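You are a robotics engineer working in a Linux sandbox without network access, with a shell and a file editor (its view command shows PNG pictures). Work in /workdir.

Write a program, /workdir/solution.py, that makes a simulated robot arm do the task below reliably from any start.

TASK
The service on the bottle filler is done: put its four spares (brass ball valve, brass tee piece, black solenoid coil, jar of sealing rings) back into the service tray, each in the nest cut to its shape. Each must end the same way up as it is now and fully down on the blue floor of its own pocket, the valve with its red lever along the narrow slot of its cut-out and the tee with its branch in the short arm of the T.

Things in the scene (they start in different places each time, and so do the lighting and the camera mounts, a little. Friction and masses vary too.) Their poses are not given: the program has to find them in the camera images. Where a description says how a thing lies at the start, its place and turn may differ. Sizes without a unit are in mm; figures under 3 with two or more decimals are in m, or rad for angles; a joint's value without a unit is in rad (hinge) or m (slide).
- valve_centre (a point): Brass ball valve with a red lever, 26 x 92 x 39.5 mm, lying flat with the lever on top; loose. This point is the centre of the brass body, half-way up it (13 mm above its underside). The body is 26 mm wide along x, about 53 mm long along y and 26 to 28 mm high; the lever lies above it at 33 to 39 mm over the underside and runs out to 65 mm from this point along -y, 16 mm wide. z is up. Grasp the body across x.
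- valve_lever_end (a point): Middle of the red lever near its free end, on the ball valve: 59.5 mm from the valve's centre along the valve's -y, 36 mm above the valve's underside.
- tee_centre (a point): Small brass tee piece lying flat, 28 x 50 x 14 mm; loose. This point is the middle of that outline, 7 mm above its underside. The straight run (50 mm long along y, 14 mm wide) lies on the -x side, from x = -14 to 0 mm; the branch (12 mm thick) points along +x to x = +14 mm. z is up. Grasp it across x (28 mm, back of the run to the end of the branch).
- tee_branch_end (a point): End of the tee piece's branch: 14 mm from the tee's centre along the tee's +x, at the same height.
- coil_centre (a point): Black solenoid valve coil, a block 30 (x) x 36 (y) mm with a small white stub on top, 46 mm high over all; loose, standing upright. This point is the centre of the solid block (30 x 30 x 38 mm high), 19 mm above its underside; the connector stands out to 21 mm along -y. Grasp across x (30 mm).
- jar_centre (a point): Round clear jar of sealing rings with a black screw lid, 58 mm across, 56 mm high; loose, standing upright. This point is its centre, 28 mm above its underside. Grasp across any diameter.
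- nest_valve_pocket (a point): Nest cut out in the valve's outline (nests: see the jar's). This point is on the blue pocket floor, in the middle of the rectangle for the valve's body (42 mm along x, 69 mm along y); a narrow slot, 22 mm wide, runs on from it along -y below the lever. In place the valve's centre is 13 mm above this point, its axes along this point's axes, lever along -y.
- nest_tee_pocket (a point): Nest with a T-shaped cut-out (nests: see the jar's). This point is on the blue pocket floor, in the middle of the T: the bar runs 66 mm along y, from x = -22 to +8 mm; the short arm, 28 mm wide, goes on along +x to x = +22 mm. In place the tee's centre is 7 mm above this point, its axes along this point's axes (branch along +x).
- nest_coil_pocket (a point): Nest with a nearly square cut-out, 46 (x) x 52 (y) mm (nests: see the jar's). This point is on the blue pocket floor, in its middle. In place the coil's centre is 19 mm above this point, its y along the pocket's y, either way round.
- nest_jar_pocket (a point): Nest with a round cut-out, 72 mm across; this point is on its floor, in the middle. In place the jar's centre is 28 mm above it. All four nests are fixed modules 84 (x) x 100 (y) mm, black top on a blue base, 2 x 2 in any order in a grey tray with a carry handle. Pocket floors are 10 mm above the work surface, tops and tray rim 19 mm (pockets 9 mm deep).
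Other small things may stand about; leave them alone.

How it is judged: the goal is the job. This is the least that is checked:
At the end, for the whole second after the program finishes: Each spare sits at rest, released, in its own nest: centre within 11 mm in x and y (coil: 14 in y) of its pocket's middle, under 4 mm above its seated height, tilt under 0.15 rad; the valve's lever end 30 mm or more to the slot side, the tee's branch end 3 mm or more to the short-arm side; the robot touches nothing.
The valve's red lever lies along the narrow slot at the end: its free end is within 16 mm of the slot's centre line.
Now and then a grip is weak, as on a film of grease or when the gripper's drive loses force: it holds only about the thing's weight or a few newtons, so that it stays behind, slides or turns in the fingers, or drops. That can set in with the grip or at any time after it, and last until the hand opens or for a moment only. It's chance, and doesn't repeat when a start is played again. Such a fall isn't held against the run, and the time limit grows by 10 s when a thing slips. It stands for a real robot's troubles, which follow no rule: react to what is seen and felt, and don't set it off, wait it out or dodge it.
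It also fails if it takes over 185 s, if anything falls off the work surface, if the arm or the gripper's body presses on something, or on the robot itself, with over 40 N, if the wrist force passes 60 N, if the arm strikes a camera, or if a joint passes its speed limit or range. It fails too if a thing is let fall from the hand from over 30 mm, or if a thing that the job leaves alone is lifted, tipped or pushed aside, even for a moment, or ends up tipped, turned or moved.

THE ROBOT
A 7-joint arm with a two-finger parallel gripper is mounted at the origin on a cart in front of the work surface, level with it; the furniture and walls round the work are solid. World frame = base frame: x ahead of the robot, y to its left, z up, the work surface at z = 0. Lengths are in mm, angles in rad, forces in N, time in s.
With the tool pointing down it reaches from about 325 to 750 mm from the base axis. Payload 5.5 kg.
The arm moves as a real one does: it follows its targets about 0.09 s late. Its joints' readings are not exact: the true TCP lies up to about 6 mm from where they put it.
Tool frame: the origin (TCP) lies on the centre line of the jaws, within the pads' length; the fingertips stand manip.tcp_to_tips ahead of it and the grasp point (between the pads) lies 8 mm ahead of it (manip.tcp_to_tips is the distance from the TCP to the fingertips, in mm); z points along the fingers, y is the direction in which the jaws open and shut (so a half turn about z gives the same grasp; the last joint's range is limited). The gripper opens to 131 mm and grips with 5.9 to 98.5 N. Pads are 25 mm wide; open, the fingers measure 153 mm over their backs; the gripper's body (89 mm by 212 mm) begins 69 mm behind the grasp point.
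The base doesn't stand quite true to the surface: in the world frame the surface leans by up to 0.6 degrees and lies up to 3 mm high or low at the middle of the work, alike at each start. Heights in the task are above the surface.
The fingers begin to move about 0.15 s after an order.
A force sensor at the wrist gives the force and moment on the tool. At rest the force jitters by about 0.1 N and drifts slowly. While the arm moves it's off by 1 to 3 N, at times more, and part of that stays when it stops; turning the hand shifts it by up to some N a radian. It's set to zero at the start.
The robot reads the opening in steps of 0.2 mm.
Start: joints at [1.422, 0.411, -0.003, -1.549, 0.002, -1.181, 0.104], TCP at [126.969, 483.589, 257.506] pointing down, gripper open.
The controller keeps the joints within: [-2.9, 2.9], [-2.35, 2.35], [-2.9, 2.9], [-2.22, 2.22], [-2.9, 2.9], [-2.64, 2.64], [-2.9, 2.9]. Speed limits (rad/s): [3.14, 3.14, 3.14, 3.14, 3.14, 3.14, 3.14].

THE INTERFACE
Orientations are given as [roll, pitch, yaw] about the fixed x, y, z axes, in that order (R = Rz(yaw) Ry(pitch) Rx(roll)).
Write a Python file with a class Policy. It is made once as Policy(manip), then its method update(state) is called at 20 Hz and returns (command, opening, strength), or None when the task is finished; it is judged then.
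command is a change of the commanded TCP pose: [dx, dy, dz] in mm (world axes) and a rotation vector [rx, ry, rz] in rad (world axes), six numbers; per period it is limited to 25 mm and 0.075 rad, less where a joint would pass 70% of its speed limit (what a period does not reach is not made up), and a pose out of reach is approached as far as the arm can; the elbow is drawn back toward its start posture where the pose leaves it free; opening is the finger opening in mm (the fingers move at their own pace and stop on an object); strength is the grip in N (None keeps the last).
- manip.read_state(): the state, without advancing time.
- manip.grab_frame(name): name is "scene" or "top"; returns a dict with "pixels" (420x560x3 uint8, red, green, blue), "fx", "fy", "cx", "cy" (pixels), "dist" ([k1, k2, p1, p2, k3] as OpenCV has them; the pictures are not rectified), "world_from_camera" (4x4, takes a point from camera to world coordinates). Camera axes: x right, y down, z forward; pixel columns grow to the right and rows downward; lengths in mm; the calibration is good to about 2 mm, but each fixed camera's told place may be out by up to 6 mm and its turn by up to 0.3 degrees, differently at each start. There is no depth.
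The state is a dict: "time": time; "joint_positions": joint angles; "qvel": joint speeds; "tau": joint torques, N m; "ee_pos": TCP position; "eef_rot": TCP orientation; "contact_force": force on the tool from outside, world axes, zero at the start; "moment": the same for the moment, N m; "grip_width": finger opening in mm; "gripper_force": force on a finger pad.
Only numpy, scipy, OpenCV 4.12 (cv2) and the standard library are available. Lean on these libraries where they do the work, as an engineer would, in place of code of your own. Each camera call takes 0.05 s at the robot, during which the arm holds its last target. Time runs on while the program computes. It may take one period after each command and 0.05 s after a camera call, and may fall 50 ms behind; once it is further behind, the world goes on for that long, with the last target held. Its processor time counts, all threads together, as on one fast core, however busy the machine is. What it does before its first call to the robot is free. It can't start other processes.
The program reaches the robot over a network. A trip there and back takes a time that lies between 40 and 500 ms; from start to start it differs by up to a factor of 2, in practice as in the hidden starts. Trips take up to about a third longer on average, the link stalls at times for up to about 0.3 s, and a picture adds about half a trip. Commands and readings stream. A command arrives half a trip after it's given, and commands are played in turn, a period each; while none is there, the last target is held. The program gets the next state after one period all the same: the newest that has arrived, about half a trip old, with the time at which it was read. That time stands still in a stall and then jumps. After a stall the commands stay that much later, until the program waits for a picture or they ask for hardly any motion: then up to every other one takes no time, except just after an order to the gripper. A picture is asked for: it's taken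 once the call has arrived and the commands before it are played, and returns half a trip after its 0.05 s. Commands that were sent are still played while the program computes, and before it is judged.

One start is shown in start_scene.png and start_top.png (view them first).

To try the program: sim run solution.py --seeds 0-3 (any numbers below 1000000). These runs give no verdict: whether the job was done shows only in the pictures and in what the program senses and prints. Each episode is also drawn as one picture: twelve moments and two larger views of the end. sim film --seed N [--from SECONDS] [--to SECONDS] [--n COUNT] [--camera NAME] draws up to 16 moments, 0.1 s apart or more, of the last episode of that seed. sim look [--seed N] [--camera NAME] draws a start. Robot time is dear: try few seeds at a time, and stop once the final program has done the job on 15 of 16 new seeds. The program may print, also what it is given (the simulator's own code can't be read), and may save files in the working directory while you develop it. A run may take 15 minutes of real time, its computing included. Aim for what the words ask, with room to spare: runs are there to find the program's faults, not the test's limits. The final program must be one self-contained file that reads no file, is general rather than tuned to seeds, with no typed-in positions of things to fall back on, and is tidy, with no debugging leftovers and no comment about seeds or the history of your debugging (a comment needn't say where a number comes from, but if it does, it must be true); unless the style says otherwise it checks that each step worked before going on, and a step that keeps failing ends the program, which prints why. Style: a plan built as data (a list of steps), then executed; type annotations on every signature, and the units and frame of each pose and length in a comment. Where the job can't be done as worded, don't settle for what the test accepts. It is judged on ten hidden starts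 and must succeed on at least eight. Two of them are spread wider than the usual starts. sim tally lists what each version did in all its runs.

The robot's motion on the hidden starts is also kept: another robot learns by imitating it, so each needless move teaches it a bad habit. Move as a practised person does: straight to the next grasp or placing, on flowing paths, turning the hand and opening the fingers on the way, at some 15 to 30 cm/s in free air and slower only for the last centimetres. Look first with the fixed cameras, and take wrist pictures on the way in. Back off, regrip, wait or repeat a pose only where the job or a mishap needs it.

View /workdir/start_scene.png

View /workdir/start_top.png

```bash
cd /workdir; ls -la; sim --help; sim run --help; sim look --help; sim film --help; nproc; python3 -V; python3 -c "import cv2,scipy,numpy;print(cv2.__version__,scipy.__version__,numpy.__version__)"
```

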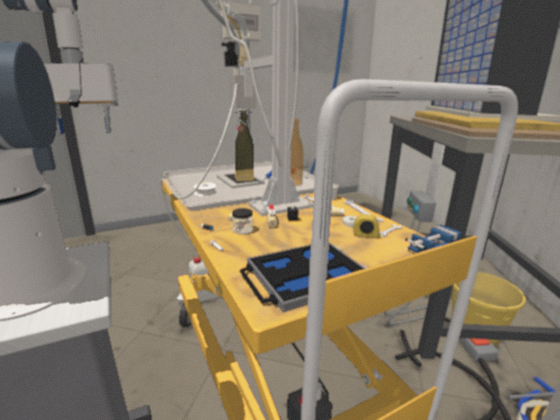

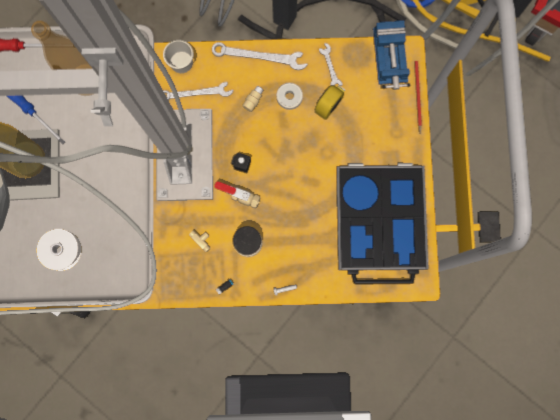

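```text
total 644
drwxr-xr-x  3 agent agent   4096 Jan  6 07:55 .
drwxr-xr-x 23 root  root    4096 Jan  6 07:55 ..
drwxr-xr-x  2 agent agent   4096 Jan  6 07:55 pics
-rw-r--r--  1 agent agent 383626 Jan  1  1970 start_scene.png
-rw-r--r--  1 agent agent 259925 Jan  1  1970 start_top.png
usage: sim [-h] {run,look,film,tally} ...

positional arguments:
  {run,look,film,tally}

options:
  -h, --help            show this help message and exit
usage: sim run [-h] [--seeds SEEDS] [--film] program

positional arguments:
  program

options:
  -h, --help     show this help message and exit
  --seeds SEEDS
  --film
usage: sim look [-h] [--seed SEED] [--camera CAMERA]

options:
  -h, --help       show this help message and exit
  --seed SEED
  --camera CAMERA
usage: sim film [-h] [--seed SEED] [--from START] [--to STOP] [--n N]
                [--camera CAMERA]

options:
  -h, --help       show this help message and exit
  --seed SEED
  --from START
  --to STOP
  --n N
  --camera CAMERA
4
Python 3.13.15
4.12.0 1.16.1 2.3.5
```

```bash
cd /workdir; for s in 0 1 2 3 4 5 6 7; do sim look --seed $s --camera top; done; sim look --seed 0;  ls -la pics; sim tally
```

```text
picture: /workdir/pics/look_1.png
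picture: /workdir/pics/look_2.png
picture: /workdir/pics/look_3.png
picture: /workdir/pics/look_4.png
picture: /workdir/pics/look_5.png
picture: /workdir/pics/look_6.png
picture: /workdir/pics/look_7.png
picture: /workdir/pics/look_8.png
picture: /workdir/pics/look_9.png
total 2424
drwxr-xr-x 2 agent agent   4096 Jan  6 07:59 .
drwxr-xr-x 3 agent agent   4096 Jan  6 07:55 ..
-rw-r--r-- 1 agent agent 263997 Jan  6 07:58 look_1.png
-rw-r--r-- 1 agent agent 259648 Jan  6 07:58 look_2.png
-rw-r--r-- 1 agent agent 266889 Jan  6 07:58 look_3.png
-rw-r--r-- 1 agent agent 259601 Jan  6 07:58 look_4.png
-rw-r--r-- 1 agent agent 263222 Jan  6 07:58 look_5.png
-rw-r--r-- 1 agent agent 260189 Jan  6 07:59 look_6.png
-rw-r--r-- 1 agent agent 248469 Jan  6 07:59 look_7.png
-rw-r--r-- 1 agent agent 253383 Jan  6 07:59 look_8.png
-rw-r--r-- 1 agent agent 378468 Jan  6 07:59 look_9.png
no runs yet
```

```bash
cd /workdir; python3 -c "
import cv2,numpy as np
im=[cv2.imread(f'pics/look_{i}.png') for i in range(1,9)]
print(im[0].shape)
cv2.imwrite('m1.png',np.vstack([np.hstack(im[0:3]),np.hstack(im[3:6]),np.hstack(im[6:8]+[cv2.imread('pics/look_9.png')])]))
a=cv2.imread('start_top.png')[20:320,130:460]
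cv2.imwrite('m2.png',cv2.resize(a,None,fx=4,fy=4,interpolation=cv2.INTER_CUBIC))
a=cv2.imread('start_scene.png')[150:330,160:460]
cv2.imwrite('m3.png',cv2.resize(a,None,fx=4,fy=4,interpolation=cv2.INTER_CUBIC))
"
```

View /workdir/m1.png

View /workdir/m2.png

View /workdir/m3.png

```text
(420, 560, 3)
```

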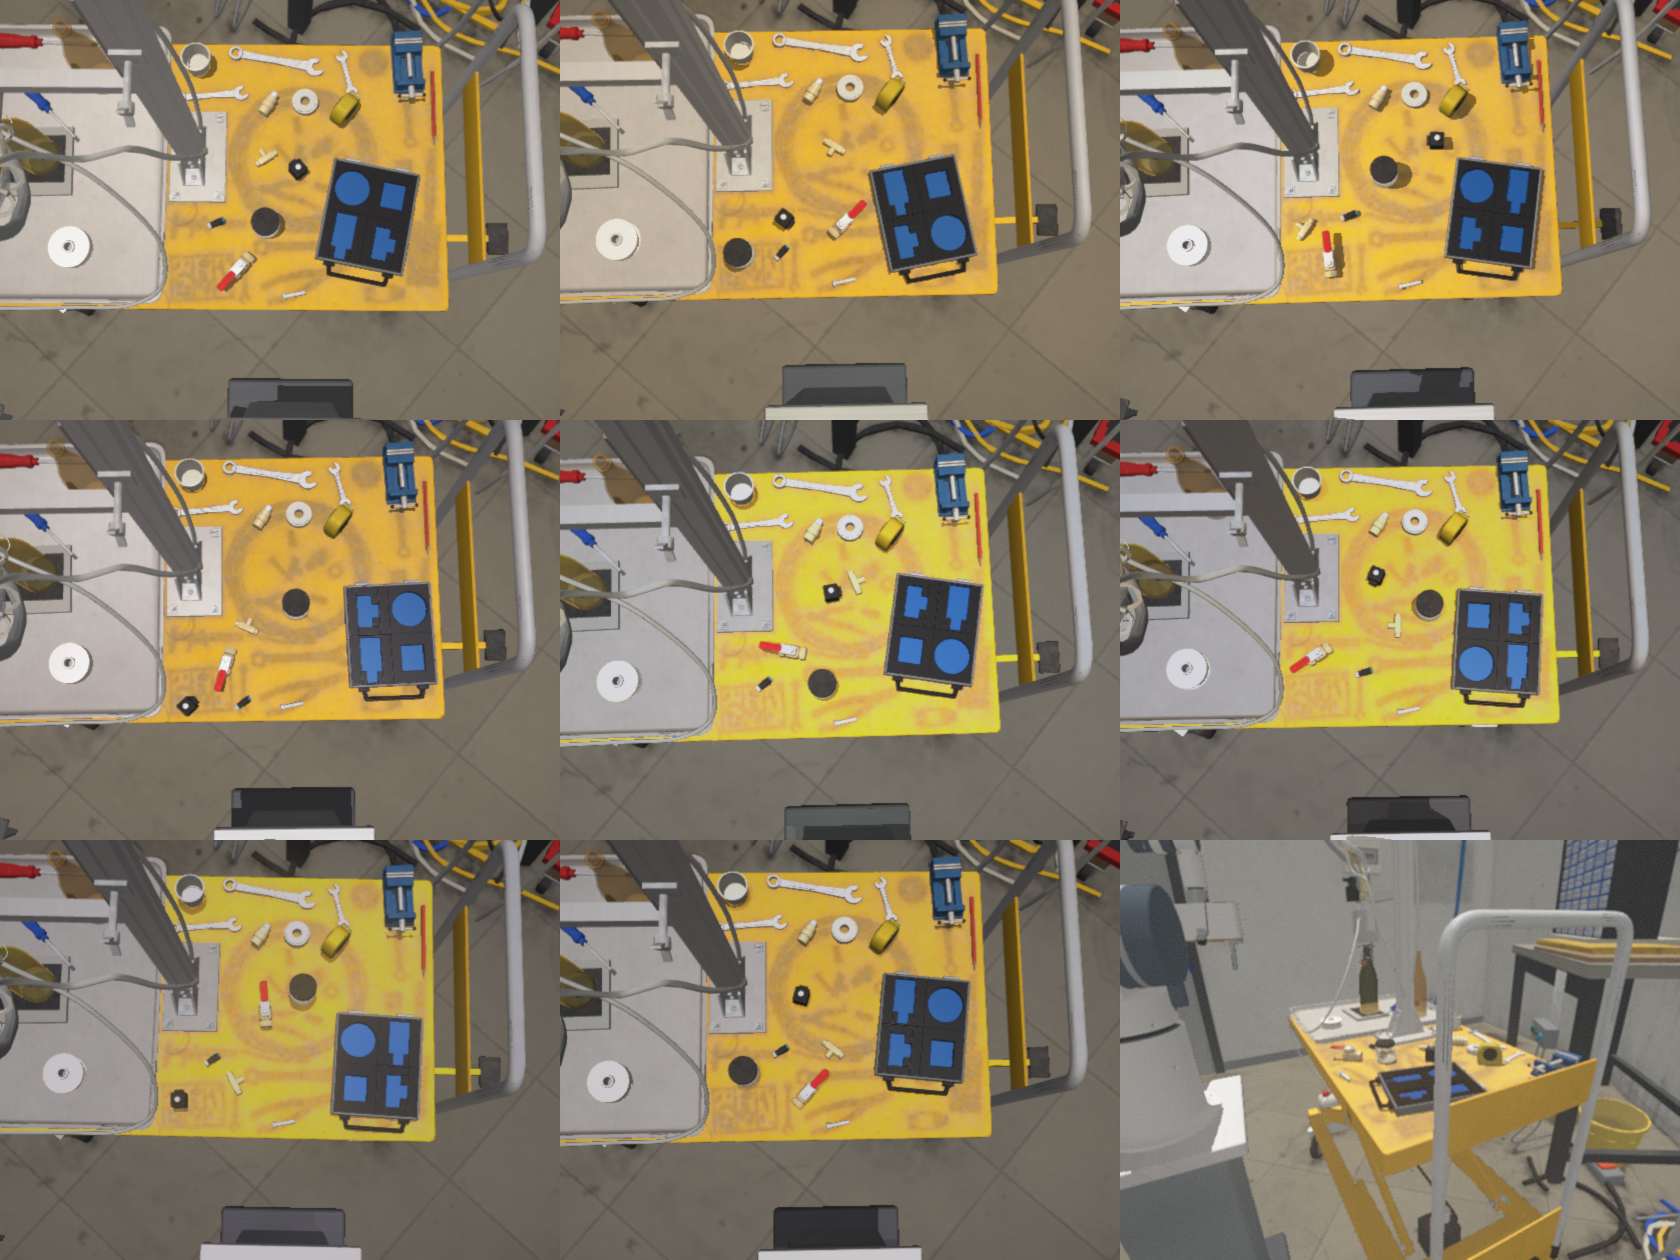

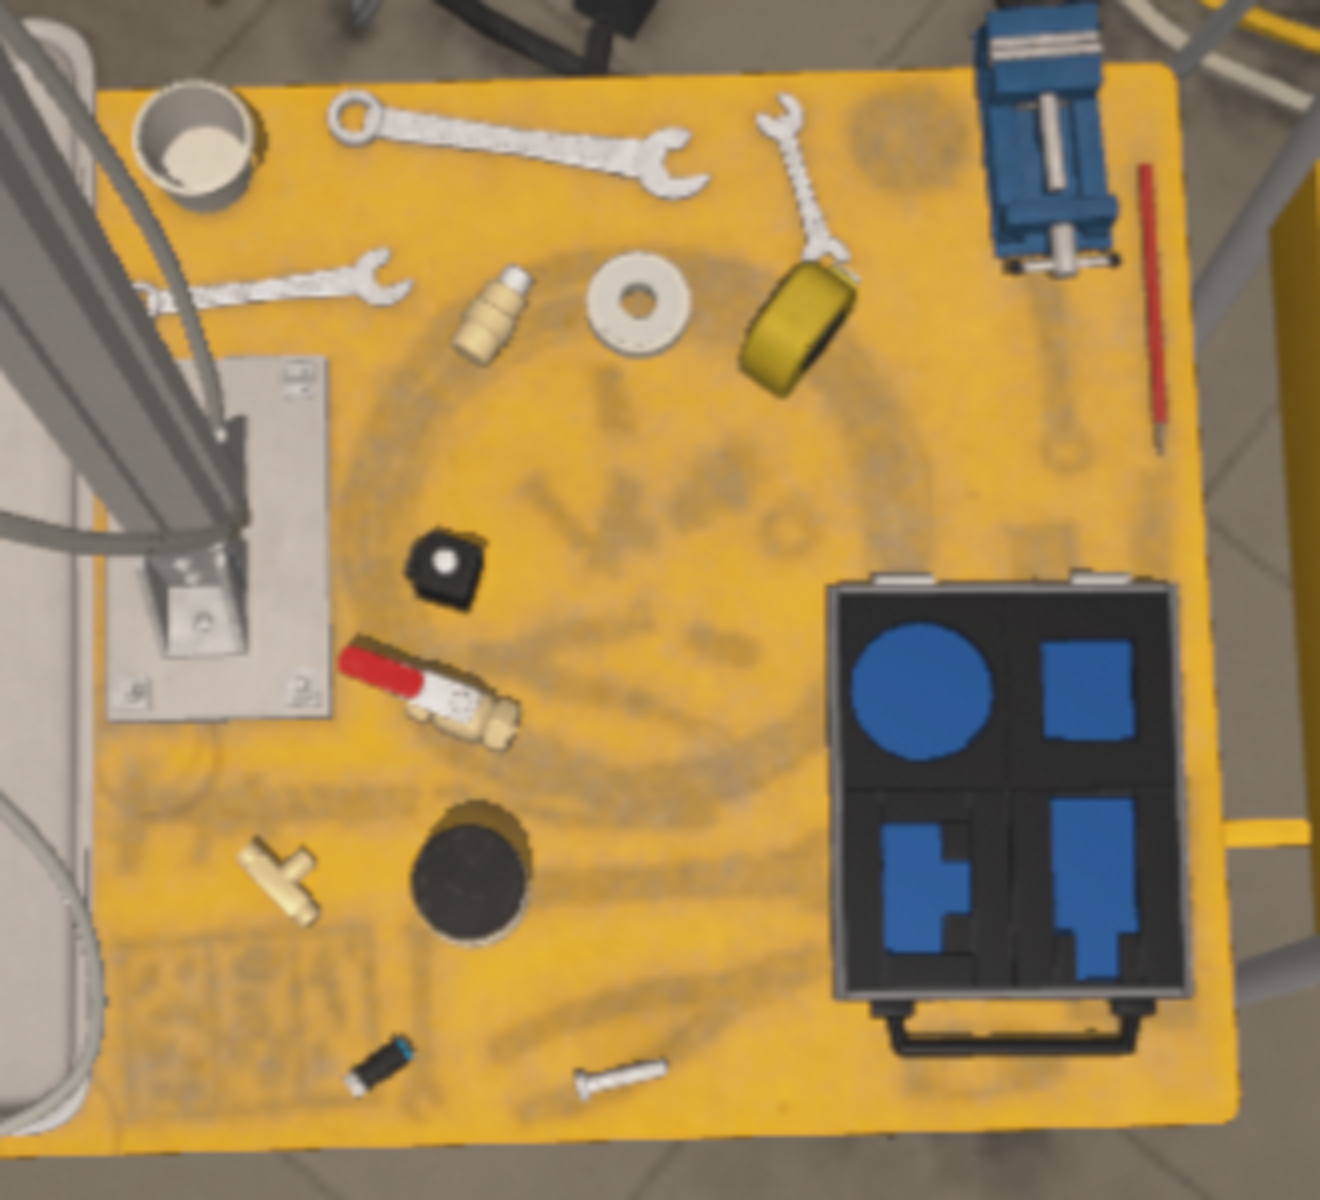

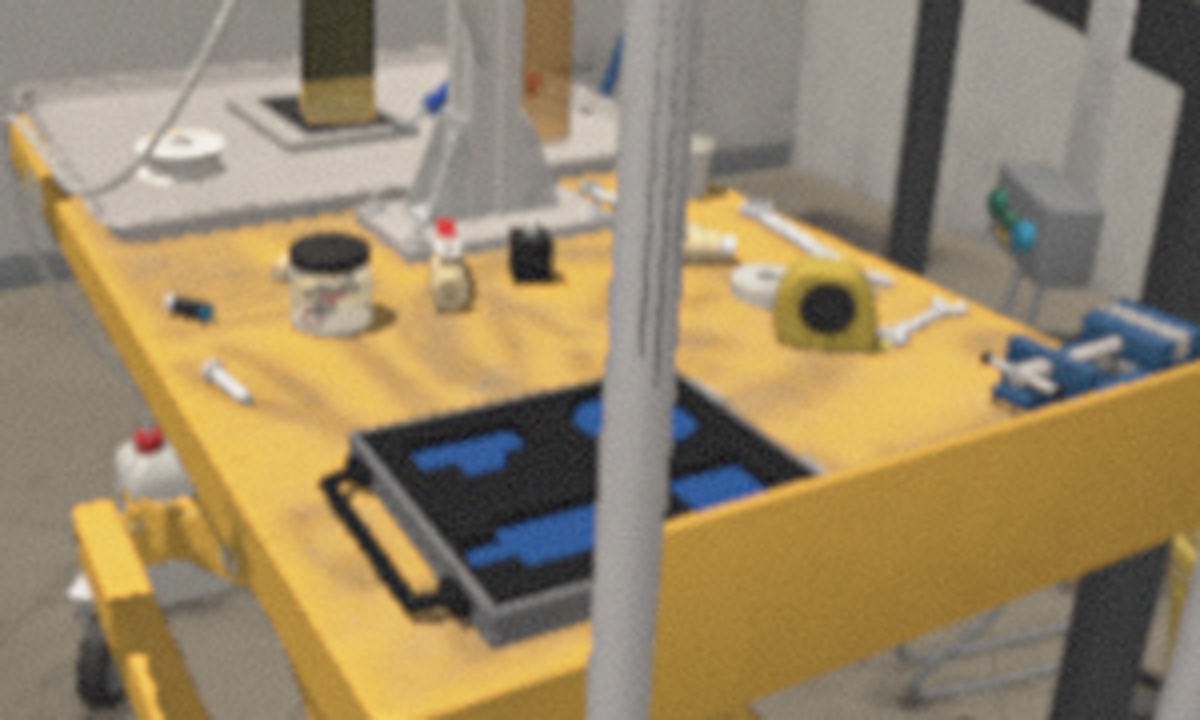

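```bash
cd /workdir; mkdir -p dev data; cat > dev/probe0.py <<'E'
import pickle, time, os, numpy as np
class Policy:
    def __init__(s, manip):
        s.m=manip
    def update(s, st):
        m=s.m
        f={n:m.grab_frame(n) for n in ("top","scene")}
        f['top2']=m.grab_frame('top')
        i=len([x for x in os.listdir('/workdir/data') if x.startswith('p0_')])
        pickle.dump((f,st),open(f'/workdir/data/p0_{i}.pkl','wb'))
        if i==0:
            print(st, m.tcp_to_tips, [a for a in dir(m) if not a.startswith('_')])
            for n in f: print(n,{k:v for k,v in f[n].items() if k!='pixels'})
        print(i, m.read_state()['time'])
        return None
E
time sim run dev/probe0.py --seeds 0-1; ls data pics
```

```text
seed 0: ran (3.19 s)
  peaks (forces smoothed over 0.04 s; joint_speed as a share of its limit): {'wrist_N': 0.14, 'joint_speed': 0.0}
  printed:
    1 1.6917
seed 1: ran (2.86 s)
  peaks (forces smoothed over 0.04 s; joint_speed as a share of its limit): {'wrist_N': 0.14, 'joint_speed': 0.0}
  printed:
    {'time': 0.0, 'joint_positions': array([ 1.42170978,  0.41148419, -0.00213816, -1.55586952,  0.0027383 ,
           -1.18109165,  0.10389638]), 'qvel': array([-6.87847638e-04, -8.40357697e-04,  1.09009967e-03,  1.08124165e-03,
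            6.88058007e-04,  7.55914148e-04,  9.21831883e-05]), 'tau': array([-3.48285662e-01, -8.34663675e+01, -4.93465318e+00,  2.20655156e+01,
           -1.87245900e+00,  1.02465987e-02,  2.07353772e-02]), 'ee_pos': array([125.40200371, 480.57581654, 255.11707199]), 'eef_rot': array([-3.14064168,  0.0069886 ,  1.31480511]), 'contact_force': array([0., 0., 0.]), 'moment': array([ 0.00656996, -0.01503176,  0.0044473 ]), 'gripper_force': 0.0, 'grip_width': 131.06799999999998} 19.0 ['MotionError', 'grab_frame', 'read_state', 'tcp_to_tips']
    top {'fx': 672.0345623260988, 'fy': 672.0345623260988, 'cx': 284.832578432654, 'cy': 209.338362010392, 'dist': array([0.00673087, 0.        , 0.        , 0.        , 0.        ]), 'world_from_camera': array([[-1.91230292e-02, -9.91537372e-01,  1.28405411e-01,
             3.57283149e+02],
           [-9.99770144e-01,  1.77185950e-02, -1.20710225e-02,
             1.85086793e+01],
           [ 9.69370641e-03, -1.28606731e-01, -9.91648295e-01,
             1.35039683e+03],
           [ 0.00000000e+00,  0.00000000e+00,  0.00000000e+00,
             1.00000000e+00]])}
    scene {'fx': 318.96186124072483, 'fy': 318.96186124072483, 'cx': 275.4459550092809, 'cy': 209.12570473011513, 'dist': array([-0.04059315,  0.        ,  0.        ,  0.        ,  0.        ]), 'world_from_camera': array([[ 8.91616656e-01, -1.73385050e-01,  4.18279051e-01,
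             2.11101580e+02],
           [-4.52775922e-01, -3.33858463e-01,  8.26760238e-01,
            -6.92804731e+02],
           [-3.70186401e-03, -9.26539881e-01, -3.76178342e-01,
             3.70973559e+02],
           [ 0.00000000e+00,  0.00000000e+00,  0.00000000e+00,
             1.00000000e+00]])}
    top2 {'fx': 672.0345623260988, 'fy': 672.0345623260988, 'cx': 284.832578432654, 'cy': 209.338362010392, 'dist': array([0.00673087, 0.        , 0.        , 0.        , 0.        ]), 'world_from_camera': array([[-1.91230292e-02, -9.91537372e-01,  1.28405411e-01,
             3.57283149e+02],
           [-9.99770144e-01,  1.77185950e-02, -1.20710225e-02,
             1.85086793e+01],
           [ 9.69370641e-03, -1.28606731e-01, -9.91648295e-01,
             1.35039683e+03],
           [ 0.00000000e+00,  0.00000000e+00,  0.00000000e+00,
             1.00000000e+00]])}
    0 1.4083
2 run
data:
p0_0.pkl
p0_1.pkl

pics:
look_1.png
look_2.png
look_3.png
look_4.png
look_5.png
look_6.png
look_7.png
look_8.png
look_9.png

real	0m5.300s
user	0m0.035s
sys	0m0.003s
```

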